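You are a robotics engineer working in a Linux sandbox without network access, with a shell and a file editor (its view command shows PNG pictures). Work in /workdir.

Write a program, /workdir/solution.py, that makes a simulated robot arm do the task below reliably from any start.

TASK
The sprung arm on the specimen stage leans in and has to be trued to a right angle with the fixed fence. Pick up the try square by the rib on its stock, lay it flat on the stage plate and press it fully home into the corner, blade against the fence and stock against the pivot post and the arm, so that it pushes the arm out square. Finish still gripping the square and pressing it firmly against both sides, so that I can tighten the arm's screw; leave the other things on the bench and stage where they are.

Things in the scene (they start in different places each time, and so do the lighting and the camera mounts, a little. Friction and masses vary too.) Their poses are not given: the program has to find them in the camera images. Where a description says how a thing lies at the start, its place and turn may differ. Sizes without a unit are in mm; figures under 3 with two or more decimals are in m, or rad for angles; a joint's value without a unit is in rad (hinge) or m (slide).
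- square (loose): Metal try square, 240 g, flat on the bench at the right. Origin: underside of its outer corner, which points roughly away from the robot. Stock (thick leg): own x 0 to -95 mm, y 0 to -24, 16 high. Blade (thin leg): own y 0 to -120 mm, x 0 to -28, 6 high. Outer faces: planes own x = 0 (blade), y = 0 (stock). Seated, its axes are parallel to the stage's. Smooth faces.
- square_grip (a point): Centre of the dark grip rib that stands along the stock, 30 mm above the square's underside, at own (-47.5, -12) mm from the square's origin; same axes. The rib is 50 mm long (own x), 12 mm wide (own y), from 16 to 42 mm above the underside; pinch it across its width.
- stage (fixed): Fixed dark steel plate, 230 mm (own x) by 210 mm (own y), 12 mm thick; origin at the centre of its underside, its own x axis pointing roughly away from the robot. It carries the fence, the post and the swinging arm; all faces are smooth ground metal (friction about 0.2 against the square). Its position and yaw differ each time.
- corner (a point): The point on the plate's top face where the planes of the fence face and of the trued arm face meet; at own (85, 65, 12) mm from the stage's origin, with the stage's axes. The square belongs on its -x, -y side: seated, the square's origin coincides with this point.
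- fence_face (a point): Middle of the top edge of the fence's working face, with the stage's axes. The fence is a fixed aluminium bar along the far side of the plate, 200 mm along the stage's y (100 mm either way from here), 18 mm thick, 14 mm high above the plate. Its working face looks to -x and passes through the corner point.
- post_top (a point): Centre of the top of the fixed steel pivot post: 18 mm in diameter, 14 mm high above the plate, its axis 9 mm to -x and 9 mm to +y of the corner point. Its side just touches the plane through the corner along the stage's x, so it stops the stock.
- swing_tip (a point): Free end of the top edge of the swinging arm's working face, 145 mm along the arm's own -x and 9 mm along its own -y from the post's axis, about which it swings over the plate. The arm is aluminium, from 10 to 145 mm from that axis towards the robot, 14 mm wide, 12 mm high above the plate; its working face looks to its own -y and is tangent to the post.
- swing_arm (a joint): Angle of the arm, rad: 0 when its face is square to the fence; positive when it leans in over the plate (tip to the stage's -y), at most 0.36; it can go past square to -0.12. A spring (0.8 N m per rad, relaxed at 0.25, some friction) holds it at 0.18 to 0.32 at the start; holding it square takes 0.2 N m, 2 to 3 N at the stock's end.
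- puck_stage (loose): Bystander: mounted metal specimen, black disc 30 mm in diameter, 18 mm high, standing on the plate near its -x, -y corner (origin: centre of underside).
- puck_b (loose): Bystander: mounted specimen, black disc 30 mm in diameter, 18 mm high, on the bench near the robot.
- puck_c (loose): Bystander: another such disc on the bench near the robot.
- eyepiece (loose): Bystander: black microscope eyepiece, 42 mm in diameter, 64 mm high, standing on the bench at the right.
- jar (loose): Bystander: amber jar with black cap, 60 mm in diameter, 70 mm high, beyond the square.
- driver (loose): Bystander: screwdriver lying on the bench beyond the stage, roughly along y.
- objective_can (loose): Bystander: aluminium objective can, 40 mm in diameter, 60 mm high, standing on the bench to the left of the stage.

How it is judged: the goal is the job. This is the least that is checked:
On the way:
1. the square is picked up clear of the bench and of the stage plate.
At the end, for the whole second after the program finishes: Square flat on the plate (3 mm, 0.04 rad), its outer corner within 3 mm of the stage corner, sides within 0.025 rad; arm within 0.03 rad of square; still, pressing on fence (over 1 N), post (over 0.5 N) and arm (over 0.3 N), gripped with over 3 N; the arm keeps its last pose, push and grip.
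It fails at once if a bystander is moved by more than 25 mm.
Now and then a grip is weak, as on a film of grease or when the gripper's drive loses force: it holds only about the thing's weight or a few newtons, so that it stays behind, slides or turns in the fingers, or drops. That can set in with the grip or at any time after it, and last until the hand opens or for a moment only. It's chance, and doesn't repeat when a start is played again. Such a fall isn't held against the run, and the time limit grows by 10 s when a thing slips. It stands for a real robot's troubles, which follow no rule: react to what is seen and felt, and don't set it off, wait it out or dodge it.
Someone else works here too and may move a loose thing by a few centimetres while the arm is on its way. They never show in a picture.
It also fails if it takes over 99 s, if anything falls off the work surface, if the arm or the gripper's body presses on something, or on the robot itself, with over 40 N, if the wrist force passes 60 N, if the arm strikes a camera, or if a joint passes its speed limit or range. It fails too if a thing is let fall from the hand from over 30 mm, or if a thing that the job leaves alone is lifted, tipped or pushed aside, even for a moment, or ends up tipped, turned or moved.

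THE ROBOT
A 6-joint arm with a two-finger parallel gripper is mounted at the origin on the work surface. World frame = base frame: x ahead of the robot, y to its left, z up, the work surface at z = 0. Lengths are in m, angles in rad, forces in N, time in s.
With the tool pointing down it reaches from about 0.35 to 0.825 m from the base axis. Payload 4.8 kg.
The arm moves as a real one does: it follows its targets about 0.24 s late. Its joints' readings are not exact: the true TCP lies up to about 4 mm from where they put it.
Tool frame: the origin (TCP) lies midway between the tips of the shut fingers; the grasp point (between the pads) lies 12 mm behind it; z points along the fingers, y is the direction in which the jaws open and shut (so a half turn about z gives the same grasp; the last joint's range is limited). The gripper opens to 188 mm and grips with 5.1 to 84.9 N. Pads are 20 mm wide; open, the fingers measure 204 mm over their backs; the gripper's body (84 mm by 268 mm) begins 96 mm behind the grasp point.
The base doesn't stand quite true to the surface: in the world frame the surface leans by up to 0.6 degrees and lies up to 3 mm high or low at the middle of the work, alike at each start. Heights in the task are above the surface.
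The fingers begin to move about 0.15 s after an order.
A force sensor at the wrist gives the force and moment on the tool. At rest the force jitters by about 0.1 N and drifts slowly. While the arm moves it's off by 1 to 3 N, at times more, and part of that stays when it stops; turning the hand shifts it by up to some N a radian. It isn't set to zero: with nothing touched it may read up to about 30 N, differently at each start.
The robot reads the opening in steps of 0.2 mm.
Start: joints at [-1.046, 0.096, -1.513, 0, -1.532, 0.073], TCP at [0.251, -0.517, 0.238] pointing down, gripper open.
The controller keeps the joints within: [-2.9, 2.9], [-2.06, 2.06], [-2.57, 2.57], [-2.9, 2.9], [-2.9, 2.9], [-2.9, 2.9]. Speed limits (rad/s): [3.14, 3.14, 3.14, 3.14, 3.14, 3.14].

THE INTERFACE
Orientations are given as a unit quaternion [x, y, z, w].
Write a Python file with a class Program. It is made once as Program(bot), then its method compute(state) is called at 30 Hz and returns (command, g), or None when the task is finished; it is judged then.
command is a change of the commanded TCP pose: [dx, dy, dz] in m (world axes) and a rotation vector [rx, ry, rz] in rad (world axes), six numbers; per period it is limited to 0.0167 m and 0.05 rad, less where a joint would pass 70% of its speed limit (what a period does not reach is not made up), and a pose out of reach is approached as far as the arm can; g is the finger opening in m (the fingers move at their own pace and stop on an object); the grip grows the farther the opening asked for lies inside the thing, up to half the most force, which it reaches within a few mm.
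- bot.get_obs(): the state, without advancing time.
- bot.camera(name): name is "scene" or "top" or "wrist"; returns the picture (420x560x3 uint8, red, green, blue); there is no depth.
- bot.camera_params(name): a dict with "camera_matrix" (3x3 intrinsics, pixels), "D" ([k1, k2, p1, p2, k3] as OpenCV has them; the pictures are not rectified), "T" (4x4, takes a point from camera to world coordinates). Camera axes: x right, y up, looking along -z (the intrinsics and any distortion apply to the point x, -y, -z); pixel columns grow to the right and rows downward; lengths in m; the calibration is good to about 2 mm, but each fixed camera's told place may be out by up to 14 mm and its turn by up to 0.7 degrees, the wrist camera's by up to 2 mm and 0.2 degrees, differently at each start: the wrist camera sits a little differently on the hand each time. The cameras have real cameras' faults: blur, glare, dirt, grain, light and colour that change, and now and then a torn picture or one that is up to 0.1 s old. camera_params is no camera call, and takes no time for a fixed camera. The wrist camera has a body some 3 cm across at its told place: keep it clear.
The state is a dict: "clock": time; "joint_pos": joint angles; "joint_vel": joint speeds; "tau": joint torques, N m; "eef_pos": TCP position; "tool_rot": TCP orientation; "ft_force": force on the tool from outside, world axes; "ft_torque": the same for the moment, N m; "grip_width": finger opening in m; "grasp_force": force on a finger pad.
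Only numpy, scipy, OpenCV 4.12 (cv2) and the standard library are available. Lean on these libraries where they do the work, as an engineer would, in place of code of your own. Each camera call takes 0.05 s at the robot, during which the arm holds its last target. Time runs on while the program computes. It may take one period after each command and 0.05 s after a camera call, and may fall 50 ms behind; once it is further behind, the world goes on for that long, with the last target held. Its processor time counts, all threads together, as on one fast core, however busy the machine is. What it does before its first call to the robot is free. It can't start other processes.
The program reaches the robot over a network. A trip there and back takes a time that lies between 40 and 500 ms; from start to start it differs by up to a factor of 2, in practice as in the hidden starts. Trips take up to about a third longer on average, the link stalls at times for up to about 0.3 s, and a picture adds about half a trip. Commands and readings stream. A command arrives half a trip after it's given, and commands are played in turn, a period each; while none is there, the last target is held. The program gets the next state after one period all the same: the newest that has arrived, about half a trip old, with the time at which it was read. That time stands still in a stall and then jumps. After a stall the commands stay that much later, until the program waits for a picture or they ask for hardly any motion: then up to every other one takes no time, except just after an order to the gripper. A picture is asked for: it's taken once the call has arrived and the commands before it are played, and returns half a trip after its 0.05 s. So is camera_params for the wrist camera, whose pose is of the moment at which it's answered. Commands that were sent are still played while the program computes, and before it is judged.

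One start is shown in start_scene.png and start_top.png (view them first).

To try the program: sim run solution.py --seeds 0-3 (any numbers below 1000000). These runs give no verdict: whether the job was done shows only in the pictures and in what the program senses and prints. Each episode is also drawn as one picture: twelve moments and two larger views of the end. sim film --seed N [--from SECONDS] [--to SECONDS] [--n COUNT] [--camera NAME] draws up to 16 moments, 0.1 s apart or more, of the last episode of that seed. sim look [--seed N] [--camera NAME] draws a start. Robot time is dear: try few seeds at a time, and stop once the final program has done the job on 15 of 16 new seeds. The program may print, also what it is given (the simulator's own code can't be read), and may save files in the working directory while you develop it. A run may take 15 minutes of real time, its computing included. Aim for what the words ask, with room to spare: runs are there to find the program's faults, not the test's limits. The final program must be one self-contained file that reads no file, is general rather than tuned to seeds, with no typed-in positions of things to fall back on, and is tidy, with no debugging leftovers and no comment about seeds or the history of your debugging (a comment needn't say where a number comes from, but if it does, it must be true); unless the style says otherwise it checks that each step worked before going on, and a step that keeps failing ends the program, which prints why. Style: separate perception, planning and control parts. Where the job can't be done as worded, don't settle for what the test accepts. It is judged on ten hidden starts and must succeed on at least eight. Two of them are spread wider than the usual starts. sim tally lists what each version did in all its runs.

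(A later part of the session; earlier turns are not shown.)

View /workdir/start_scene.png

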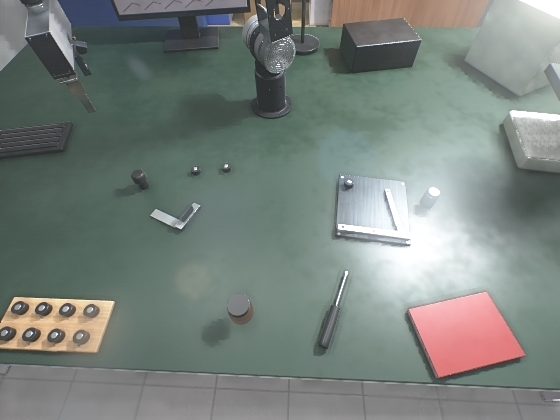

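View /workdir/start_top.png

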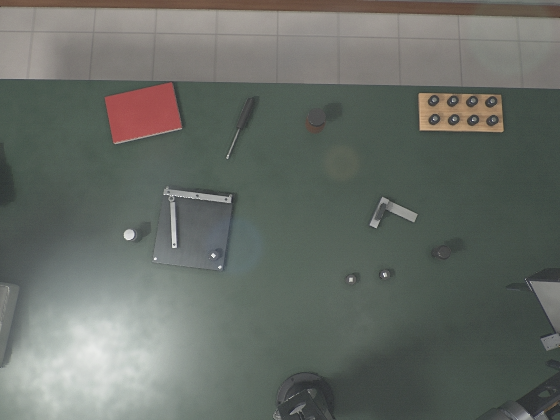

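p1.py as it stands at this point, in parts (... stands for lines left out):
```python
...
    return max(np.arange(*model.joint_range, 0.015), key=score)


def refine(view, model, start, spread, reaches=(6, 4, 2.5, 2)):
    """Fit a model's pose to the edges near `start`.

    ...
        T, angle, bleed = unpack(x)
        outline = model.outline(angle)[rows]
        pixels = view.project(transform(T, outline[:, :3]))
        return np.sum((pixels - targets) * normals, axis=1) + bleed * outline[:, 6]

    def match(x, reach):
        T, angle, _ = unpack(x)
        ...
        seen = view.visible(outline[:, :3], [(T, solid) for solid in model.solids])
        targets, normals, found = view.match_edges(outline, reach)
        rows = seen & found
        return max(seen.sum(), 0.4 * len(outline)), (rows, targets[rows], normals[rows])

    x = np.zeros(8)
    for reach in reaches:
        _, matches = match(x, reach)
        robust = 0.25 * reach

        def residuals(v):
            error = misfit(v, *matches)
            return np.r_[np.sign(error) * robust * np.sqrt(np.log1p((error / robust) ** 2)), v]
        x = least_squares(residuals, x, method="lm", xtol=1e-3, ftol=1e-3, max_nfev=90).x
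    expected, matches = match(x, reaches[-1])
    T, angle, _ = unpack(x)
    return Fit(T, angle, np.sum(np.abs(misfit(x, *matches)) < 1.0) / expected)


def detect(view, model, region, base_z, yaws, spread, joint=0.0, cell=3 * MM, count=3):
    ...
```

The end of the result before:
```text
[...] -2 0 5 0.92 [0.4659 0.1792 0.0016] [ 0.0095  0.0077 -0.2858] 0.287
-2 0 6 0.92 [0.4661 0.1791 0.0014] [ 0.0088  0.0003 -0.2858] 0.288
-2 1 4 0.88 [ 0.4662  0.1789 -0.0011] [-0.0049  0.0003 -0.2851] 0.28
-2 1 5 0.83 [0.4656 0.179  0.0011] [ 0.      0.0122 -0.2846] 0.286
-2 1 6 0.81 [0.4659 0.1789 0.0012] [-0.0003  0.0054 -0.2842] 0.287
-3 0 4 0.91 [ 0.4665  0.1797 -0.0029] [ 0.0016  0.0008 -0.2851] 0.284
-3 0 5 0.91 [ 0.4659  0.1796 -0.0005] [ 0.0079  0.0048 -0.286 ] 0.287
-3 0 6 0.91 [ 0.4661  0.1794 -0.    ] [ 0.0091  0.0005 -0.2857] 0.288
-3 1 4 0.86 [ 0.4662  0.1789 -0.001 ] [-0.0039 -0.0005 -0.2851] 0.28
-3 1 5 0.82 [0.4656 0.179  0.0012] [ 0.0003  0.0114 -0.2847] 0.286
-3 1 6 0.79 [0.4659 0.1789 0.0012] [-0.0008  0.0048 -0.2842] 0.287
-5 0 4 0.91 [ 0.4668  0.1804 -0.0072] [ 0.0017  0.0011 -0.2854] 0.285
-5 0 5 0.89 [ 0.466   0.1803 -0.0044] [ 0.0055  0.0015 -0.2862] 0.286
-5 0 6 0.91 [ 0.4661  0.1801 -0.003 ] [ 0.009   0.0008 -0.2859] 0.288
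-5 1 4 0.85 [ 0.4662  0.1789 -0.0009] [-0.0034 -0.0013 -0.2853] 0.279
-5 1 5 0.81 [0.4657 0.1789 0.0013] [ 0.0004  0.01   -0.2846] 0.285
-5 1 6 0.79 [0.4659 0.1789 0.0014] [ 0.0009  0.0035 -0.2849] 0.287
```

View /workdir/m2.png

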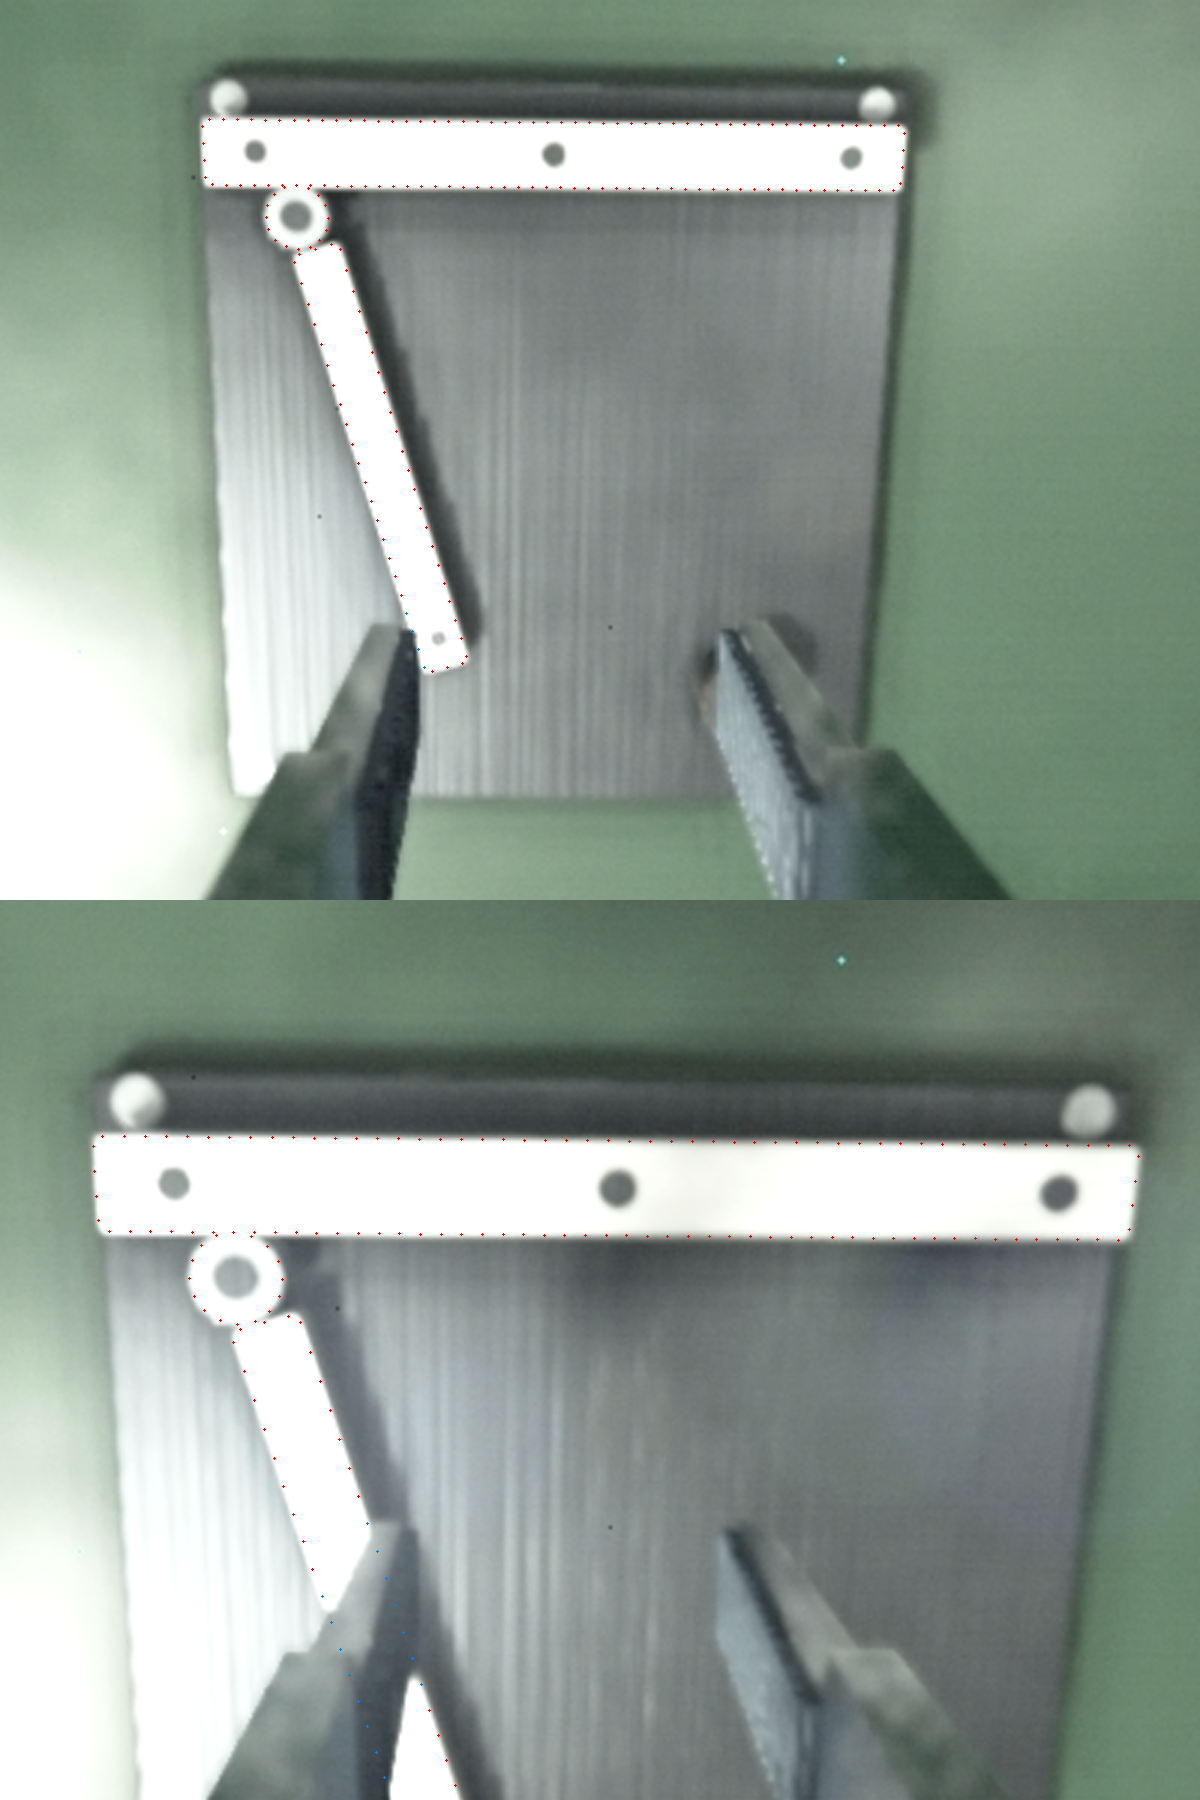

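```bash
cd /workdir; python3 - <<'E'
s=open('p1.py').read()
s=s.replace('''reaches=(6, 4, 2.5, 2)):''','''reaches=(10, 6, 4, 2.5, 2)):''')
s=s.replace('''        return np.sum((pixels - targets) * normals, axis=1) + bleed * outline[:, 6]
''','''        return np.sum((pixels - targets) * normals, axis=1) + bleed * outline[:, 6]
''')
s=s.replace('''        return max(seen.sum(), 0.4 * len(outline)), (rows, targets[rows], normals[rows])

    x = np.zeros(8)
    for reach in reaches:
        _, matches = match(x, reach)
        robust = 0.25 * reach
''','''        return seen, (rows, targets[rows], normals[rows])

    # Edges of unknown polarity are easily mistaken for shadows, so they count for little.
    sure = model.outline(joint)[:, 6] != 0
    x = np.zeros(8)
    for reach in reaches:
        _, matches = match(x, reach)
        robust = 0.25 * reach
        weight = robust * np.where(sure[matches[0]], 1.0, 0.25)
''')
s=s.replace("np.sign(error) * robust * np","np.sign(error) * weight * np")
s=s.replace('''    expected, matches = match(x, reaches[-1])
    T, angle, _ = unpack(x)
    return Fit(T, angle, np.sum(np.abs(misfit(x, *matches)) < 1.0) / expected)
''','''    seen, matches = match(x, reaches[-1])
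    on_edge = (np.abs(misfit(x, *matches)) < 1.0) & sure[matches[0]]
    T, angle, _ = unpack(x)
    return Fit(T, angle, on_edge.sum() / max(np.sum(seen & sure), 0.5 * sure.sum()))
''')
open('p1.py','w').write(s)
E
cat > exp.py <<'E'

import pickle
np.set_printoptions(precision=4,suppress=True,linewidth=200)
GRASP=pose((-.042,-.012,.021),(np.pi,0,0))
def level(T): return flat_pose(T[:3,3],yaw_of(T))
class Program:
    def __init__(s,bot):
        s.bot=bot; s.st=bot.get_obs(); s.target=s.tool(); s.g=.045; s.log=[]; s.pics=[]; s.tag=''; s.gen=s.run(); s.he=None
    def tool(s): return pose(s.st['eef_pos'],Rotation.from_quat(s.st['tool_rot']).as_rotvec())
    def step(s,T):
        c=np.r_[T[:3,3]-s.target[:3,3],rotvec_of(T@inv(s.target))]; s.target=T; yield c
    def move(s,G,dur):
        A=s.target; rv=rotvec_of(G@inv(A)); n=int(dur*30)
        for i in range(1,n+1):
            u=i/n;u=u*u*(3-2*u); T=pose((0,0,0),rv*u)@A; T[:3,3]=A[:3,3]+u*(G[:3,3]-A[:3,3]); yield from s.step(T)
    def wait(s,t):
        for i in range(int(t*30)): yield np.zeros(6)
    def look(s,anchor=True):
        yield from s.wait(.9)
        im=s.bot.camera('wrist')
        if s.he is None: s.par=s.bot.camera_params('wrist')
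        s.st=s.bot.get_obs(); tool=s.tool()
        if s.he is None: s.he=inv(tool)@s.par['T']
        print('  err',tool[:3,3]-s.target[:3,3],s.st['clock'],s.st['ft_force'],s.st['ft_torque'],s.st['grip_width'],s.st['grasp_force'])
        if anchor: s.target=tool
        s.pics.append((im,s.par,tool@s.he,tool,s.st['grip_width']))
        return View(im,s.par,tool@s.he,hand_solids(tool,s.st['grip_width']))
    def w(s): return np.r_[s.st['ft_force'],s.st['ft_torque']]
    def run(s):
        p=s.bot.camera_params('top'); v=View(s.bot.camera('top'),p,p['T']); sp=(.02,.02,.003,.01,.01,.1)
        stage=detect(v,Stage,((.3,.8),(-.1,.55)),0,np.arange(-.75,.76,.04),sp,.25,count=1)[0]
        sq=detect(v,Square,((.3,.8),(-.55,.1)),0,np.arange(-1.3,1.3,.07),sp,count=1)[0]
        sp=(.02,.02,.01,.01,.01,.1)
        def pr(n,f): print(n,f.pose[:3,3],rotvec_of(f.pose),round(f.joint,3),round(f.support,2))
        for h,d in ((.13,2.2),(.045,1.2)):
            yield from s.move(shifted(level(sq.pose)@GRASP,(0,0,h)),d)
            v=yield from s.look(); c=transform(sq.pose,Square.centre)
            sq=detect(v,Square,[(a-.07,a+.07) for a in c[:2]],0,yaw_of(sq.pose)+np.arange(-.5,.5,.05),sp,cell=.002,count=1)[0]; pr('sq',sq)
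        yield from s.move(level(sq.pose)@GRASP,1.2); yield from s.wait(.5); s.g=0
        v=yield from s.look(False); sq=refine(v,Square,sq.pose,sp); held=inv(s.tool())@sq.pose; pr('held',sq._replace(pose=GRASP@held))
        def inhand(v):
            f=refine(v,Square,s.tool()@held,(.005,.001,.005,.004,.1,.004)); pr('slip',f._replace(pose=inv(s.tool()@held)@f.pose)); v.occluders+=[(f.pose,b) for b in Square.solids]
        yield from s.move(shifted(s.target,(0,0,.082)),1.2)
        inhand((yield from s.look()))
        def at(off): return level(stage.pose)@pose(CORNER+off)@pose((0,0,0),(0,0,0))@inv(flat_held)
        flat_held=inv(s.tool())@level(s.tool()@held)
        yield from s.move(at(np.array([-.012,-.045,.075])),2.5)
        v=yield from s.look(); inhand(v); c=stage.pose[:3,3]
        stage=detect(v,Stage,[(a-.05,a+.05) for a in c[:2]],0,yaw_of(stage.pose)+np.arange(-.1,.1,.025),sp,stage.joint,cell=.002,count=1)[0]; pr('stage',stage)
        yield from s.move(at(np.array([-.008,-.042,.008])),1.3)
        v=yield from s.look(); inhand(v); stage=refine(v,Stage,stage.pose,sp); pr('stage',stage)
        yield from s.move(at(np.array([-.008,-.042,.004])),.5)
        yield from s.wait(1); s.w0=s.w(); R=level(stage.pose)[:3,:3]; s.R=R
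        F=lambda: R.T@(s.w()-s.w0)[:3]
        s.tag='z'
        while F()[2]<6: yield from s.step(shifted(s.target,(0,0,-.001/30)))
        yield from s.wait(2); s.tag='slide'
        for i in range(120): yield from s.step(shifted(s.target,R@np.array([.005/120,.039/120,.0001*(F()[2]-4)/30])))
        s.tag='x'
        while F()[0]>-8: yield from s.step(shifted(s.target,R@np.array([.001,0,.0001*(F()[2]-4)])/30))
        yield from s.wait(2); s.tag='y'
        while F()[1]>-9: yield from s.step(shifted(s.target,R@np.array([0,.001,.0001*(F()[2]-4)])/30))
        yield from s.wait(2)
        v=yield from s.look(False); inhand(v); stage=refine(v,Stage,stage.pose,sp); pr('stage',stage); pr('rel',stage._replace(pose=inv(stage.pose@pose(CORNER))@s.tool()@held))
        s.tag='yaw'
        for r in (1,-1,-1,1):
            for i in range(45): yield from s.step(s.target@pose((0,0,0),(0,0,-r*.01/45)))
            yield from s.wait(1)
        pickle.dump((s.log,s.pics,s.w0,R),open('/workdir/data/b.pkl','wb'))
    def compute(s,st):
        s.st=st; s.log.append((st,s.target,s.tag))
        c=next(s.gen,None)
        return None if c is None else (c,s.g)
E
cat p1.py exp.py > e1.py; sim run e1.py --seeds 1; python3 - <<'E'
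import pickle,numpy as np,cv2
from dbg import grid
np.set_printoptions(precision=2,suppress=True,linewidth=200)
l,P,w0,R=pickle.load(open('data/b.pkl','rb'))
cv2.imwrite('m.png',grid([p[0][...,::-1] for p in P],3))
l=[x for x in l if x[2]]; p0=l[0][0]['eef_pos']
for s,T,t in l[::7]: print(t,round(s['clock'],2),R.T@(T[:3,3]-p0)*1e3,R.T@(s['eef_pos']-p0)*1e3,R.T@(s['ft_force']-w0[:3]),R.T@(s['ft_torque']-w0[3:]),round(s['grasp_force'],1),round(s['grip_width']*1e3,1))
E
```

View /workdir/m.png

```text
seed 1: ran (67.28 s, 1.02 s of it while the program computed)
  peaks (forces smoothed over 0.04 s; joint_speed as a share of its limit): {'wrist_N': 14.62, 'joint_speed': 0.24}
  printed:
      err [ 0.     -0.0014  0.0062] 4.5 [  2.8272 -13.3612  -8.3996] [ 0.002   0.1114 -0.2346] 0.044943000000000004 0.0
    sq [ 0.4871 -0.039   0.0058] [-0.0056 -0.002   0.2088] 0.0 0.97
      err [0. 0. 0.] 7.0583 [  2.7366 -13.4839  -8.4693] [ 0.0023  0.0818 -0.2226] 0.044943000000000004 0.0
    sq [ 0.4873 -0.0393  0.0058] [-0.0008 -0.0043  0.2054] 0.0 0.91
      err [ 0.0001 -0.0004  0.0001] 10.125 [  2.7406 -13.4919  -7.1712] [-0.2014  0.0432 -0.2201] 0.011816 42.44214713573456
    held [0.0001 0.0027 0.0015] [-0.0015 -0.0006  0.0005] 0.0 0.82
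      err [-0.      0.0002 -0.    ] 12.5917 [  2.9314 -13.611  -10.8804] [ 0.0384  0.1186 -0.2246] 0.011816 42.422781586647034
    slip [-0.0003 -0.0002 -0.0012] [-0.0007 -0.0009 -0.0002] 0.0 0.84
      err [ 0.     -0.0003  0.0001] 16.35 [  2.5406 -14.1294 -11.0703] [ 0.0131  0.111  -0.2361] 0.011816 42.42222726345062
    slip [-0.0005 -0.0003 -0.0016] [-0.0013 -0.0022  0.001 ] 0.0 0.74
    stage [0.5198 0.2796 0.0025] [-0.0029 -0.002   0.2737] 0.223 0.95
      err [-0.0001  0.0002 -0.    ] 19.0417 [  2.8776 -14.1302 -10.9469] [ 0.0481  0.1277 -0.2387] 0.011816 42.42255449295044
    slip [-0.0004 -0.     -0.0011] [-0.0001  0.0001  0.0021] 0.0 0.8
    stage [0.52   0.2794 0.0028] [-0.0068 -0.0027  0.2749] 0.224 0.93
      err [ 0.0005 -0.0108 -0.0013] 55.7083 [ -5.6378 -25.9956  -6.5245] [-2.8918  2.1431 -0.2525] 0.011816 42.42394030094147
    slip [-0.0009 -0.0007 -0.0012] [-0.001   0.005  -0.0005] 0.0 0.58
    stage [0.5202 0.2799 0.0028] [-0.0066 -0.0017  0.275 ] -0.001 0.83
    rel [0.0004 0.0004 0.0024] [-0.0089  0.0096 -0.003 ] -0.001 0.83
seed 1 drawn, picture: /workdir/pics/film_3_1.png
1 run
z 20.66 [ 0.06 -0.14 -0.01] [0. 0. 0.] [-0.08 -0.13  0.29] [ 0.01 -0.01 -0.01] 42.4 11.8
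z 20.89 [ 0.06 -0.14 -0.24] [-0.01 -0.   -0.01] [-0.04  0.2   0.26] [-0.01 -0.02  0.  ] 42.4 11.8
z 21.12 [ 0.06 -0.14 -0.48] [-0.06 -0.02 -0.11] [ 0.03 -0.06  0.21] [ 0.01 -0.01  0.01] 42.4 11.8
z 21.35 [ 0.06 -0.14 -0.71] [ 0.15 -0.2  -0.25] [-0.    0.34  0.35] [ 0.01 -0.01  0.  ] 42.4 11.8
z 21.58 [ 0.06 -0.14 -0.94] [ 0.09 -0.24 -0.52] [0.21 0.16 0.39] [ 0.01 -0.02  0.  ] 42.4 11.8
z 21.82 [ 0.06 -0.14 -1.18] [ 0.09 -0.23 -0.74] [0.42 0.21 0.73] [-0.   -0.03 -0.  ] 42.4 11.8
z 22.05 [ 0.06 -0.14 -1.41] [ 0.08 -0.24 -0.97] [ 0.22 -0.09  0.41] [-0.   -0.02 -0.01] 42.4 11.8
z 22.28 [ 0.06 -0.14 -1.64] [ 0.12 -0.23 -1.13] [0.07 0.15 0.82] [-0.03 -0.01  0.  ] 42.4 11.8
z 22.52 [ 0.06 -0.14 -1.88] [ 0.18 -0.22 -1.27] [-0.1   0.16  1.47] [-0.06 -0.01 -0.  ] 42.4 11.8
z 22.76 [ 0.06 -0.14 -2.11] [ 0.25 -0.2  -1.42] [-0.03  0.31  2.45] [-0.09  0.01 -0.01] 42.4 11.8
z 22.99 [ 0.06 -0.14 -2.34] [ 0.27 -0.19 -1.47] [0.09 0.79 3.8 ] [-0.06  0.04 -0.01] 42.4 11.8
z 23.21 [ 0.06 -0.14 -2.58] [ 0.25 -0.2  -1.5 ] [0.07 1.07 5.76] [-0.04  0.05 -0.  ] 42.4 11.8
z 23.44 [ 0.06 -0.14 -2.61] [ 0.26 -0.19 -1.51] [-0.07  0.94  8.19] [-0.01  0.06 -0.  ] 42.4 11.8
z 23.68 [ 0.06 -0.14 -2.61] [ 0.26 -0.21 -1.51] [-0.09  1.26 10.31] [-0.    0.04 -0.01] 42.4 11.8
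z 23.92 [ 0.06 -0.14 -2.61] [ 0.25 -0.18 -1.53] [-0.07  0.96 10.55] [-0.    0.05  0.  ] 42.4 11.8
z 24.16 [ 0.06 -0.14 -2.61] [ 0.26 -0.2  -1.52] [-0.08  0.93 10.6 ] [ 0.    0.05 -0.  ] 42.4 11.8
z 24.38 [ 0.06 -0.14 -2.61] [ 0.25 -0.2  -1.53] [ 0.08  1.14 10.31] [-0.01  0.04 -0.01] 42.4 11.8
z 24.58 [ 0.06 -0.14 -2.61] [ 0.26 -0.19 -1.51] [ 0.29  1.07 10.43] [-0.    0.04 -0.  ] 42.4 11.8
z 24.86 [ 0.06 -0.14 -2.61] [ 0.24 -0.19 -1.53] [ 0.07  0.88 10.75] [-0.01  0.05  0.  ] 42.4 11.8
z 25.09 [ 0.06 -0.14 -2.61] [ 0.25 -0.19 -1.53] [ 0.3   0.74 10.66] [-0.01  0.05 -0.  ] 42.4 11.8
slide 25.31 [ 0.14  0.51 -2.56] [ 0.25 -0.18 -1.52] [ 0.28  0.82 10.52] [-0.    0.04 -0.  ] 42.4 11.8
slide 25.56 [ 0.43  2.79 -2.41] [ 0.26 -0.19 -1.51] [ 0.17  0.95 10.51] [ 0.    0.04 -0.01] 42.4 11.8
slide 25.78 [ 0.73  5.06 -2.25] [ 0.24 -0.19 -1.55] [ 0.04  1.01 13.31] [-0.01  0.04  0.  ] 42.4 11.8
slide 26.01 [ 1.02  7.34 -1.98] [ 0.22 -0.18 -1.58] [ 0.08  1.2  17.96] [-0.    0.04  0.01] 42.4 11.8
slide 26.24 [ 1.31  9.61 -1.67] [ 0.22 -0.21 -1.58] [ 0.53 -0.86 16.89] [-0.25 -0.07  0.  ] 42.4 11.8
slide 26.48 [ 1.6  11.89 -1.36] [ 0.23 -0.13 -1.55] [-2.02 -1.84 17.64] [-0.41  0.46 -0.01] 42.4 11.8
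slide 26.73 [ 1.89 14.16 -1.06] [ 0.97  1.45 -1.54] [-0.43 -2.61 15.44] [-0.6   0.06 -0.  ] 42.4 11.8
slide 26.92 [ 2.18 16.44 -0.8 ] [ 1.37  3.3  -1.54] [ 0.08 -2.33 14.59] [-0.56 -0.02  0.01] 42.4 11.8
slide 27.18 [ 2.48 18.71 -0.57] [ 1.45  5.44 -1.56] [-0.   -2.46 13.41] [-0.53 -0.06 -0.01] 42.4 11.8
slide 27.43 [ 2.77 20.99 -0.36] [ 1.55  7.39 -1.56] [ 0.37 -2.04 12.79] [-0.48 -0.08  0.  ] 42.4 11.8
slide 27.66 [ 3.06 23.26 -0.16] [ 1.67  9.63 -1.58] [-0.09 -2.23 11.85] [-0.44 -0.09 -0.01] 42.4 11.8
slide 27.89 [ 3.35 25.54  0.03] [ 1.82 11.9  -1.57] [ 0.24 -1.61 11.49] [-0.42 -0.09 -0.01] 42.4 11.8
slide 28.11 [ 3.64 27.81  0.2 ] [ 1.99 14.02 -1.57] [ 0.43 -1.73 11.12] [-0.4 -0.1  0. ] 42.4 11.8
slide 28.35 [ 3.93 30.09  0.35] [ 2.   17.29 -1.61] [ 0.77 -1.94 10.54] [-0.37 -0.19 -0.01] 42.4 11.8
slide 28.59 [ 4.23 32.36  0.51] [ 1.82 20.84 -1.67] [ 0.09 -1.63 10.66] [-0.39 -0.18 -0.02] 42.4 11.8
slide 28.82 [ 4.52 34.64  0.66] [ 2.06 21.29 -1.63] [-0.48 -2.24 10.  ] [-0.54 -0.02  0.02] 42.4 11.8
slide 29.06 [ 4.81 36.91  0.79] [ 2.7  22.94 -1.61] [ 0.07 -2.48  8.14] [-0.58 -0.09  0.05] 42.4 11.8
x 29.29 [ 5.09 38.86  0.83] [ 2.19 31.71 -1.6 ] [-0.87 -1.23  3.5 ] [-0.53 -0.09  0.07] 42.4 11.8
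x 29.52 [ 5.33 38.86  0.78] [ 2.86 35.8  -1.11] [-0.21 -1.98  0.17] [-0.58  0.02  0.14] 42.4 11.8
x 29.75 [ 5.56 38.86  0.7 ] [ 4.27 38.35  0.14] [-0.11 -2.4   0.49] [-0.64  0.06  0.14] 42.4 11.8
x 29.98 [ 5.79 38.86  0.61] [ 5.02 39.06  0.54] [-0.21 -2.56  0.05] [-0.66  0.07  0.15] 42.4 11.8
x 30.22 [ 6.03 38.86  0.53] [ 5.43 39.16  0.6 ] [-0.3  -1.91  0.39] [-0.58  0.08  0.13] 42.4 11.8
x 30.44 [ 6.26 38.86  0.44] [ 5.8  39.15  0.64] [ 0.08 -1.63  0.58] [-0.49  0.06  0.12] 42.4 11.8
x 30.69 [ 6.49 38.86  0.36] [ 6.09 39.14  0.56] [-0.05 -1.27  0.49] [-0.44  0.06  0.1 ] 42.4 11.8
x 30.93 [ 6.73 38.86  0.28] [ 6.3  39.16  0.45] [ 0.15 -1.34  0.49] [-0.42  0.06  0.1 ] 42.4 11.8
x 31.15 [ 6.96 38.86  0.2 ] [ 6.49 39.16  0.34] [-0.01 -1.07  0.42] [-0.42  0.05  0.1 ] 42.4 11.8
x 31.38 [ 7.19 38.86  0.11] [ 6.7  39.22  0.26] [-0.09 -1.89  0.56] [-0.46  0.06  0.1 ] 42.4 11.8
x 31.62 [ 7.43 38.86  0.04] [ 6.91 39.27  0.17] [ 0.08 -1.44  0.31] [-0.48  0.01  0.11] 42.4 11.8
x 31.86 [ 7.66 38.86 -0.05] [ 6.98 39.27  0.1 ] [-0.68 -1.79  0.68] [-0.51  0.06  0.12] 42.4 11.8
x 32.08 [ 7.89 38.86 -0.13] [ 7.16 39.32 -0.01] [-0.4  -1.69  0.56] [-0.55  0.08  0.13] 42.4 11.8
x 32.33 [ 8.13 38.86 -0.21] [ 7.38 39.35 -0.1 ] [-0.74 -2.16  0.76] [-0.62  0.09  0.13] 42.4 11.8
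x 32.56 [ 8.36 38.86 -0.29] [ 7.84 39.15 -0.09] [-0.25 -0.96  0.42] [-0.32  0.03  0.07] 42.4 11.8
x 32.78 [ 8.59 38.86 -0.36] [ 8.15 38.93 -0.14] [-0.52 -0.83  0.73] [-0.31  0.03  0.07] 42.4 11.8
x 32.98 [ 8.83 38.86 -0.44] [ 8.31 38.85 -0.27] [-0.25 -1.07  0.98] [-0.32  0.04  0.06] 42.4 11.8
x 33.24 [ 9.06 38.86 -0.51] [ 8.44 38.81 -0.44] [-1.07 -1.09  1.05] [-0.34  0.16  0.01] 42.4 11.8
x 33.49 [ 9.29 38.86 -0.58] [ 8.59 38.76 -0.6 ] [-1.48 -1.16  0.85] [-0.39  0.29 -0.  ] 42.4 11.8
x 33.72 [ 9.53 38.86 -0.66] [ 8.76 38.69 -0.71] [-1.55 -1.62  0.9 ] [-0.47  0.42 -0.  ] 42.4 11.8
x 33.95 [ 9.76 38.86 -0.72] [ 8.78 38.72 -0.79] [-3.39 -1.94  1.64] [-0.53  0.78 -0.01] 42.4 11.8
x 34.17 [ 9.99 38.86 -0.78] [ 8.81 38.72 -0.94] [-4.69 -2.09  1.79] [-0.57  1.09 -0.01] 42.4 11.8
x 34.42 [10.23 38.86 -0.82] [ 8.83 38.72 -1.07] [-5.32 -1.83  1.92] [-0.56  1.25 -0.04] 42.4 11.8
x 34.65 [10.46 38.86 -0.87] [ 8.84 38.71 -1.19] [-5.64 -2.    2.55] [-0.55  1.36 -0.05] 42.4 11.8
x 34.88 [10.69 38.86 -0.91] [ 8.85 38.72 -1.31] [-5.93 -2.    2.31] [-0.51  1.44 -0.04] 42.4 11.8
x 35.12 [10.93 38.86 -0.95] [ 8.87 38.73 -1.38] [-6.43 -1.68  2.57] [-0.51  1.57 -0.04] 42.4 11.8
x 35.35 [11.16 38.86 -0.98] [ 8.88 38.75 -1.41] [-6.89 -1.68  2.89] [-0.51  1.68 -0.05] 42.4 11.8
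x 35.59 [11.39 38.86 -0.99] [ 8.87 38.75 -1.45] [-7.78 -1.58  3.37] [-0.52  1.81 -0.05] 42.4 11.8
x 35.83 [11.46 38.86 -1.  ] [ 8.88 38.74 -1.46] [-8.36 -1.37  4.1 ] [-0.51  1.95 -0.06] 42.4 11.8
x 36.06 [11.46 38.86 -1.  ] [ 8.87 38.73 -1.46] [-8.79 -1.43  4.47] [-0.52  2.06 -0.06] 42.4 11.8
x 36.29 [11.46 38.86 -1.  ] [ 8.89 38.75 -1.46] [-8.98 -1.32  4.77] [-0.52  2.07 -0.05] 42.4 11.8
x 36.51 [11.46 38.86 -1.  ] [ 8.88 38.75 -1.45] [-9.11 -1.58  4.63] [-0.52  2.07 -0.06] 42.4 11.8
x 36.75 [11.46 38.86 -1.  ] [ 8.88 38.73 -1.46] [-9.05 -1.64  4.7 ] [-0.51  2.07 -0.06] 42.4 11.8
x 36.98 [11.46 38.86 -1.  ] [ 8.87 38.75 -1.46] [-9.01 -1.82  4.71] [-0.51  2.08 -0.07] 42.4 11.8
x 37.22 [11.46 38.86 -1.  ] [ 8.88 38.74 -1.46] [-8.99 -1.69  4.38] [-0.52  2.07 -0.05] 42.4 11.8
x 37.44 [11.46 38.86 -1.  ] [ 8.87 38.74 -1.47] [-9.05 -1.35  4.48] [-0.52  2.07 -0.06] 42.4 11.8
y 37.68 [11.46 38.9  -0.99] [ 8.88 38.74 -1.45] [-8.95 -1.6   4.47] [-0.53  2.08 -0.06] 42.4 11.8
y 37.92 [11.46 39.13 -0.98] [ 8.87 38.73 -1.47] [-9.11 -1.48  4.64] [-0.52  2.08 -0.06] 42.4 11.8
y 38.15 [11.46 39.36 -0.97] [ 8.88 38.75 -1.45] [-8.74 -1.47  4.63] [-0.51  2.08 -0.05] 42.4 11.8
y 38.39 [11.46 39.6  -0.95] [ 8.88 38.75 -1.45] [-9.02 -1.65  4.8 ] [-0.51  2.09 -0.06] 42.4 11.8
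y 38.62 [11.46 39.83 -0.94] [ 8.88 38.75 -1.46] [-8.99 -1.38  4.52] [-0.52  2.06 -0.06] 42.4 11.8
y 38.85 [11.46 40.06 -0.94] [ 8.89 38.75 -1.43] [-8.62 -1.88  3.32] [-0.53  2.06 -0.06] 42.4 11.8
y 39.09 [11.46 40.3  -0.93] [ 8.89 38.75 -1.44] [-9.39 -1.66  4.93] [-0.56  2.2  -0.04] 42.4 11.8
y 39.33 [11.46 40.53 -0.91] [ 8.88 38.74 -1.44] [-9.66 -1.73  5.  ] [-0.57  2.23 -0.04] 42.4 11.8
y 39.56 [11.46 40.76 -0.89] [ 8.89 38.76 -1.44] [-9.96 -2.1   5.26] [-0.57  2.24 -0.02] 42.4 11.8
y 39.78 [11.46 41.   -0.86] [ 8.9  38.74 -1.45] [-10.06  -1.83   5.13] [-0.58  2.26 -0.03] 42.4 11.8
y 40.02 [11.46 41.23 -0.84] [ 8.89 38.74 -1.44] [-10.1   -1.96   4.88] [-0.58  2.29 -0.01] 42.4 11.8
y 40.25 [11.46 41.46 -0.82] [ 8.89 38.75 -1.44] [-9.98 -1.93  5.17] [-0.59  2.3   0.  ] 42.4 11.8
y 40.49 [11.46 41.7  -0.79] [ 8.88 38.77 -1.45] [-10.2   -1.94   5.06] [-0.6   2.33  0.01] 42.4 11.8
y 40.72 [11.46 41.93 -0.76] [ 8.88 38.75 -1.44] [-10.06  -1.86   5.25] [-0.61  2.35  0.  ] 42.4 11.8
y 40.96 [11.46 42.16 -0.73] [ 8.87 38.75 -1.45] [-10.53  -1.86   5.23] [-0.61  2.37  0.  ] 42.4 11.8
y 41.17 [11.46 42.4  -0.71] [ 8.89 38.75 -1.43] [-10.5   -2.17   5.08] [-0.61  2.4   0.  ] 42.4 11.8
y 41.42 [11.46 42.63 -0.67] [ 8.91 38.75 -1.41] [-10.83  -2.07   5.27] [-0.63  2.41  0.  ] 42.4 11.8
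y 41.65 [11.46 42.86 -0.64] [ 8.9  38.76 -1.42] [-10.92  -2.02   5.24] [-0.63  2.45  0.01] 42.4 11.8
y 41.88 [11.46 43.1  -0.61] [ 8.9  38.75 -1.41] [-10.46  -2.19   5.4 ] [-0.64  2.45  0.02] 42.4 11.8
y 42.12 [11.46 43.33 -0.58] [ 8.9  38.78 -1.41] [-10.69  -3.05   5.4 ] [-0.85  2.41  0.01] 42.4 11.8
y 42.36 [11.46 43.56 -0.55] [ 8.9  38.8  -1.39] [-10.32  -3.72   5.25] [-0.99  2.37  0.01] 42.4 11.8
y 42.59 [11.46 43.8  -0.52] [ 8.89 38.8  -1.41] [-10.43  -3.92   5.28] [-1.08  2.37  0.01] 42.4 11.8
y 42.83 [11.46 44.03 -0.5 ] [ 8.9  38.82 -1.39] [-10.57  -4.32   4.98] [-1.11  2.38  0.01] 42.4 11.8
y 43.06 [11.46 44.26 -0.47] [ 8.89 38.83 -1.41] [-10.69  -4.46   4.95] [-1.18  2.39 -0.  ] 42.4 11.8
y 43.27 [11.46 44.5  -0.45] [ 8.91 38.85 -1.38] [-10.49  -4.61   5.  ] [-1.23  2.39  0.01] 42.4 11.8
y 43.5 [11.46 44.73 -0.43] [ 8.89 38.86 -1.4 ] [-10.49  -5.04   4.95] [-1.3   2.39  0.02] 42.4 11.8
y 43.73 [11.46 44.96 -0.41] [ 8.9  38.88 -1.39] [-10.39  -5.06   4.79] [-1.35  2.39  0.01] 42.4 11.8
y 43.99 [11.46 45.2  -0.39] [ 8.9  39.07 -1.39] [-10.6   -5.11   5.12] [-1.37  2.41  0.  ] 42.4 11.8
y 44.23 [11.46 45.43 -0.36] [ 8.92 39.34 -1.36] [-10.77  -5.22   4.9 ] [-1.36  2.44  0.01] 42.4 11.8
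y 44.44 [11.46 45.66 -0.34] [ 8.91 39.55 -1.37] [-10.45  -5.52   4.89] [-1.37  2.46  0.02] 42.4 11.8
y 44.69 [11.46 45.9  -0.32] [ 8.93 39.8  -1.35] [-10.6   -5.29   4.65] [-1.37  2.49  0.01] 42.4 11.8
y 44.92 [11.46 46.13 -0.31] [ 8.92 40.01 -1.36] [-10.25  -5.35   4.23] [-1.35  2.39  0.01] 42.4 11.8
y 45.14 [11.46 46.36 -0.3 ] [ 8.92 40.24 -1.35] [-9.91 -5.23  4.34] [-1.34  2.39  0.  ] 42.4 11.8
y 45.39 [11.46 46.6  -0.29] [ 8.93 40.48 -1.35] [-9.96 -5.33  4.29] [-1.35  2.38  0.01] 42.4 11.8
y 45.62 [11.46 46.83 -0.29] [ 8.93 40.72 -1.36] [-10.25  -5.59   4.24] [-1.34  2.36  0.01] 42.4 11.8
y 45.85 [11.46 47.06 -0.28] [ 8.93 40.92 -1.35] [-10.12  -5.23   4.04] [-1.35  2.38  0.  ] 42.4 11.8
y 46.08 [11.46 47.3  -0.28] [ 8.94 41.14 -1.35] [-10.32  -5.16   4.24] [-1.36  2.37  0.01] 42.4 11.8
y 46.32 [11.46 47.53 -0.27] [ 8.93 41.38 -1.34] [-10.13  -5.3    4.03] [-1.36  2.37  0.01] 42.4 11.8
y 46.56 [11.46 47.76 -0.27] [ 8.94 41.59 -1.34] [-10.31  -5.54   4.18] [-1.37  2.36  0.01] 42.4 11.8
y 46.79 [11.46 48.   -0.26] [ 8.92 41.83 -1.35] [-10.11  -5.38   4.09] [-1.37  2.37  0.01] 42.4 11.8
y 47.02 [11.46 48.23 -0.26] [ 8.94 42.04 -1.34] [-10.2   -5.6    4.42] [-1.38  2.35  0.01] 42.4 11.8
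y 47.25 [11.46 48.46 -0.25] [ 8.93 42.24 -1.35] [-9.94 -5.22  4.11] [-1.38  2.35  0.01] 42.4 11.8
y 47.48 [11.46 48.7  -0.24] [ 8.94 42.47 -1.34] [-10.07  -5.61   4.3 ] [-1.4   2.35  0.01] 42.4 11.8
y 47.73 [11.46 48.93 -0.24] [ 8.95 42.67 -1.34] [-10.08  -5.71   4.37] [-1.4   2.36  0.01] 42.4 11.8
y 47.94 [11.46 49.16 -0.23] [ 8.94 42.81 -1.35] [-9.75 -5.92  4.4 ] [-1.45  2.35  0.02] 42.4 11.8
y 48.19 [11.46 49.4  -0.23] [ 8.93 42.87 -1.36] [-9.82 -5.99  4.34] [-1.48  2.36  0.02] 42.4 11.8
y 48.41 [11.46 49.63 -0.22] [ 8.95 42.88 -1.34] [-9.84 -6.48  4.52] [-1.56  2.38  0.  ] 42.4 11.8
y 48.65 [11.46 49.86 -0.2 ] [ 8.95 42.9  -1.33] [-9.98 -6.74  4.37] [-1.63  2.38  0.01] 42.4 11.8
y 48.89 [11.46 50.1  -0.19] [ 8.93 42.91 -1.35] [-10.15  -6.87   4.52] [-1.69  2.39  0.02] 42.4 11.8
y 49.12 [11.46 50.33 -0.18] [ 8.94 42.93 -1.34] [-9.99 -7.17  4.5 ] [-1.77  2.39  0.  ] 42.4 11.8
y 49.35 [11.46 50.56 -0.17] [ 8.94 42.92 -1.34] [-10.23  -7.49   4.69] [-1.81  2.42  0.  ] 42.4 11.8
y 49.58 [11.46 50.8  -0.15] [ 8.93 42.95 -1.33] [-10.19  -7.4    4.52] [-1.82  2.43 -0.01] 42.4 11.8
y 49.83 [11.46 51.03 -0.14] [ 8.95 42.97 -1.31] [-10.27  -7.77   4.71] [-1.84  2.46 -0.01] 42.4 11.8
y 50.05 [11.46 51.26 -0.12] [ 8.93 42.97 -1.33] [-10.52  -7.84   4.73] [-1.85  2.49 -0.01] 42.4 11.8
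y 50.29 [11.46 51.5  -0.1 ] [ 8.93 42.98 -1.32] [-10.77  -7.67   4.72] [-1.85  2.52 -0.02] 42.4 11.8
y 50.51 [11.46 51.73 -0.09] [ 8.95 42.97 -1.31] [-10.81  -7.8    4.91] [-1.88  2.55 -0.02] 42.4 11.8
y 50.74 [11.46 51.96 -0.07] [ 8.95 43.01 -1.3 ] [-10.86  -8.06   4.86] [-1.91  2.57 -0.02] 42.4 11.8
y 50.98 [11.46 52.2  -0.05] [ 8.98 43.02 -1.27] [-10.92  -8.01   4.86] [-1.9   2.59 -0.03] 42.4 11.8
y 51.23 [11.46 52.43 -0.03] [ 8.95 43.04 -1.29] [-11.15  -8.2    4.98] [-1.91  2.63 -0.02] 42.4 11.8
y 51.45 [11.46 52.66 -0.01] [ 8.94 43.04 -1.28] [-10.91  -8.31   4.96] [-1.92  2.65 -0.02] 42.4 11.8
y 51.68 [11.46 52.9   0.01] [ 8.96 43.05 -1.27] [-11.29  -8.11   4.72] [-1.95  2.68 -0.02] 42.4 11.8
y 51.92 [11.46 53.13  0.02] [ 8.95 43.06 -1.27] [-11.29  -8.01   4.53] [-1.96  2.7  -0.03] 42.4 11.8
y 52.16 [11.46 53.36  0.04] [ 8.96 43.07 -1.27] [-11.13  -8.18   4.76] [-2.05  2.71 -0.02] 42.4 11.8
y 52.39 [11.46 53.6   0.06] [ 8.96 43.09 -1.24] [-11.29  -8.8    4.63] [-2.13  2.71 -0.02] 42.4 11.8
y 52.62 [11.46 53.7   0.07] [ 8.97 43.12 -1.24] [-11.63  -8.99   4.75] [-2.2   2.72 -0.02] 42.4 11.8
y 52.86 [11.46 53.7   0.07] [ 8.96 43.13 -1.23] [-11.48  -9.38   4.83] [-2.26  2.71 -0.02] 42.4 11.8
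y 53.08 [11.46 53.7   0.07] [ 8.96 43.13 -1.24] [-11.45  -9.37   4.89] [-2.27  2.72 -0.02] 42.4 11.8
y 53.32 [11.46 53.7   0.07] [ 8.95 43.13 -1.25] [-11.61  -9.37   5.05] [-2.27  2.72 -0.03] 42.4 11.8
y 53.55 [11.46 53.7   0.07] [ 8.95 43.14 -1.25] [-11.61  -9.17   4.78] [-2.28  2.71 -0.03] 42.4 11.8
y 53.79 [11.46 53.7   0.07] [ 8.94 43.14 -1.25] [-11.4   -9.13   4.8 ] [-2.28  2.71 -0.02] 42.4 11.8
y 54.01 [11.46 53.7   0.07] [ 8.96 43.13 -1.24] [-11.48  -9.25   5.12] [-2.28  2.73 -0.04] 42.4 11.8
y 54.26 [11.46 53.7   0.07] [ 8.95 43.14 -1.25] [-11.41  -9.38   4.88] [-2.28  2.71 -0.03] 42.4 11.8
y 54.48 [11.46 53.7   0.07] [ 8.94 43.15 -1.25] [-11.31  -9.27   4.72] [-2.29  2.72 -0.01] 42.4 11.8
y 54.73 [11.46 53.7   0.07] [ 8.96 43.13 -1.24] [-11.35  -9.19   4.85] [-2.27  2.72 -0.02] 42.4 11.8
y 54.95 [11.46 53.7   0.07] [ 8.95 43.14 -1.25] [-11.46  -9.28   4.77] [-2.28  2.71 -0.03] 42.4 11.8
y 55.17 [11.46 53.7   0.07] [ 8.96 43.15 -1.24] [-11.41  -9.47   4.72] [-2.28  2.72 -0.02] 42.4 11.8
yaw 55.8 [11.46 53.7   0.07] [ 8.95 43.14 -1.25] [-11.58  -9.15   4.95] [-2.28  2.72 -0.02] 42.4 11.8
yaw 56.05 [11.46 53.7   0.07] [ 8.95 43.14 -1.25] [-11.47  -9.45   4.91] [-2.28  2.71 -0.02] 42.4 11.8
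yaw 56.28 [11.46 53.7   0.07] [ 8.96 43.14 -1.24] [-11.3   -9.3    4.77] [-2.28  2.73 -0.02] 42.4 11.8
yaw 56.49 [11.46 53.7   0.07] [ 8.95 43.15 -1.24] [-11.5   -9.3    4.81] [-2.28  2.72 -0.02] 42.4 11.8
yaw 56.73 [11.46 53.7   0.07] [ 8.97 43.13 -1.22] [-11.37  -9.29   4.86] [-2.27  2.71 -0.06] 42.4 11.8
yaw 56.98 [11.46 53.7   0.07] [ 8.95 43.13 -1.25] [-11.36  -9.47   4.7 ] [-2.29  2.72 -0.09] 42.4 11.8
yaw 57.22 [11.46 53.7   0.07] [ 8.96 43.13 -1.24] [-11.26  -9.17   4.58] [-2.29  2.72 -0.14] 42.4 11.8
yaw 57.44 [11.46 53.7   0.07] [ 8.95 43.12 -1.24] [-11.24  -9.     4.74] [-2.29  2.71 -0.19] 42.4 11.8
yaw 57.67 [11.46 53.7   0.07] [ 8.97 43.13 -1.24] [-11.3   -9.09   4.8 ] [-2.29  2.72 -0.23] 42.5 11.8
yaw 57.9 [11.46 53.7   0.07] [ 8.97 43.12 -1.24] [-11.22  -8.83   4.79] [-2.29  2.72 -0.25] 42.5 11.8
yaw 58.12 [11.46 53.7   0.07] [ 8.96 43.13 -1.24] [-11.22  -9.02   4.8 ] [-2.28  2.72 -0.25] 42.5 11.8
yaw 58.38 [11.46 53.7   0.07] [ 8.97 43.13 -1.24] [-11.34  -9.05   4.62] [-2.29  2.71 -0.25] 42.5 11.8
yaw 58.61 [11.46 53.7   0.07] [ 8.96 43.13 -1.24] [-11.24  -9.1    4.9 ] [-2.3   2.71 -0.24] 42.5 11.8
yaw 58.84 [11.46 53.7   0.07] [ 8.97 43.12 -1.23] [-11.17  -9.15   4.63] [-2.29  2.72 -0.24] 42.5 11.8
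yaw 59.06 [11.46 53.7   0.07] [ 8.95 43.13 -1.23] [-11.22  -8.94   4.81] [-2.29  2.71 -0.23] 42.5 11.8
yaw 59.3 [11.46 53.7   0.07] [ 8.95 43.13 -1.24] [-11.43  -9.03   4.54] [-2.3   2.72 -0.19] 42.4 11.8
yaw 59.53 [11.46 53.7   0.07] [ 8.95 43.14 -1.25] [-11.34  -9.16   4.81] [-2.29  2.72 -0.14] 42.4 11.8
yaw 59.78 [11.46 53.7   0.07] [ 8.95 43.11 -1.23] [-11.16  -8.98   4.44] [-2.29  2.72 -0.09] 42.4 11.8
yaw 59.99 [11.46 53.7   0.07] [ 8.96 43.13 -1.24] [-11.41  -9.1    4.67] [-2.28  2.73 -0.02] 42.4 11.8
yaw 60.25 [11.46 53.7   0.07] [ 8.95 43.15 -1.24] [-11.64  -8.98   4.46] [-2.25  2.73  0.  ] 42.4 11.8
yaw 60.48 [11.46 53.7   0.07] [ 8.96 43.15 -1.23] [-11.48  -8.92   4.29] [-2.25  2.73 -0.01] 42.4 11.8
yaw 60.72 [11.46 53.7   0.07] [ 8.96 43.15 -1.24] [-11.44  -9.14   4.63] [-2.25  2.74 -0.01] 42.4 11.8
yaw 60.94 [11.46 53.7   0.07] [ 8.97 43.17 -1.22] [-11.39  -8.99   4.66] [-2.26  2.73 -0.01] 42.4 11.8
yaw 61.17 [11.46 53.7   0.07] [ 8.96 43.15 -1.24] [-11.51  -9.33   4.45] [-2.26  2.73 -0.01] 42.4 11.8
yaw 61.41 [11.46 53.7   0.07] [ 8.95 43.16 -1.25] [-11.27  -8.95   4.55] [-2.26  2.73 -0.  ] 42.4 11.8
yaw 61.63 [11.46 53.7   0.07] [ 8.96 43.15 -1.25] [-11.42  -9.19   4.5 ] [-2.26  2.73 -0.  ] 42.4 11.8
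yaw 61.88 [11.46 53.7   0.07] [ 8.95 43.15 -1.24] [-11.37  -9.25   4.64] [-2.26  2.74 -0.  ] 42.4 11.8
yaw 62.09 [11.46 53.7   0.07] [ 8.97 43.13 -1.24] [-11.58  -9.42   4.66] [-2.25  2.73 -0.01] 42.4 11.8
yaw 62.33 [11.46 53.7   0.07] [ 8.94 43.15 -1.25] [-11.53  -9.15   4.66] [-2.27  2.73 -0.01] 42.4 11.8
yaw 62.58 [11.46 53.7   0.07] [ 8.96 43.16 -1.25] [-11.4   -8.76   4.76] [-2.25  2.73  0.02] 42.4 11.8
yaw 62.82 [11.46 53.7   0.07] [ 8.95 43.17 -1.24] [-11.67  -9.08   4.57] [-2.23  2.73  0.02] 42.4 11.8
yaw 63.05 [11.46 53.7   0.07] [ 8.96 43.18 -1.25] [-11.37  -9.13   4.62] [-2.21  2.74  0.04] 42.4 11.8
yaw 63.27 [11.46 53.7   0.07] [ 8.96 43.17 -1.23] [-11.39  -9.1    4.38] [-2.21  2.74  0.03] 42.4 11.8
yaw 63.51 [11.46 53.7   0.07] [ 8.95 43.18 -1.24] [-11.48  -8.94   4.46] [-2.22  2.73  0.04] 42.4 11.8
yaw 63.75 [11.46 53.7   0.07] [ 8.95 43.19 -1.24] [-11.53  -9.19   4.74] [-2.21  2.73  0.03] 42.4 11.8
yaw 63.98 [11.46 53.7   0.07] [ 8.95 43.19 -1.25] [-11.59  -8.99   4.53] [-2.22  2.73  0.03] 42.4 11.8
yaw 64.21 [11.46 53.7   0.07] [ 8.96 43.17 -1.24] [-11.56  -9.1    4.51] [-2.21  2.73 -0.02] 42.4 11.8
yaw 64.45 [11.46 53.7   0.07] [ 8.96 43.19 -1.24] [-11.29  -9.14   4.5 ] [-2.21  2.74 -0.03] 42.4 11.8
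yaw 64.68 [11.46 53.7   0.07] [ 8.96 43.17 -1.24] [-11.2   -8.89   4.71] [-2.22  2.73 -0.02] 42.4 11.8
yaw 64.9 [11.46 53.7   0.07] [ 8.96 43.17 -1.24] [-11.55  -9.1    4.37] [-2.22  2.74 -0.02] 42.4 11.8
yaw 65.12 [11.46 53.7   0.07] [ 8.96 43.17 -1.24] [-11.44  -8.91   4.4 ] [-2.22  2.73 -0.02] 42.4 11.8
yaw 65.38 [11.46 53.7   0.07] [ 8.96 43.16 -1.22] [-11.3   -8.99   4.51] [-2.22  2.73 -0.02] 42.4 11.8
yaw 65.59 [11.46 53.7   0.07] [ 8.95 43.2  -1.23] [-11.41  -8.64   4.49] [-2.21  2.73 -0.02] 42.4 11.8
```

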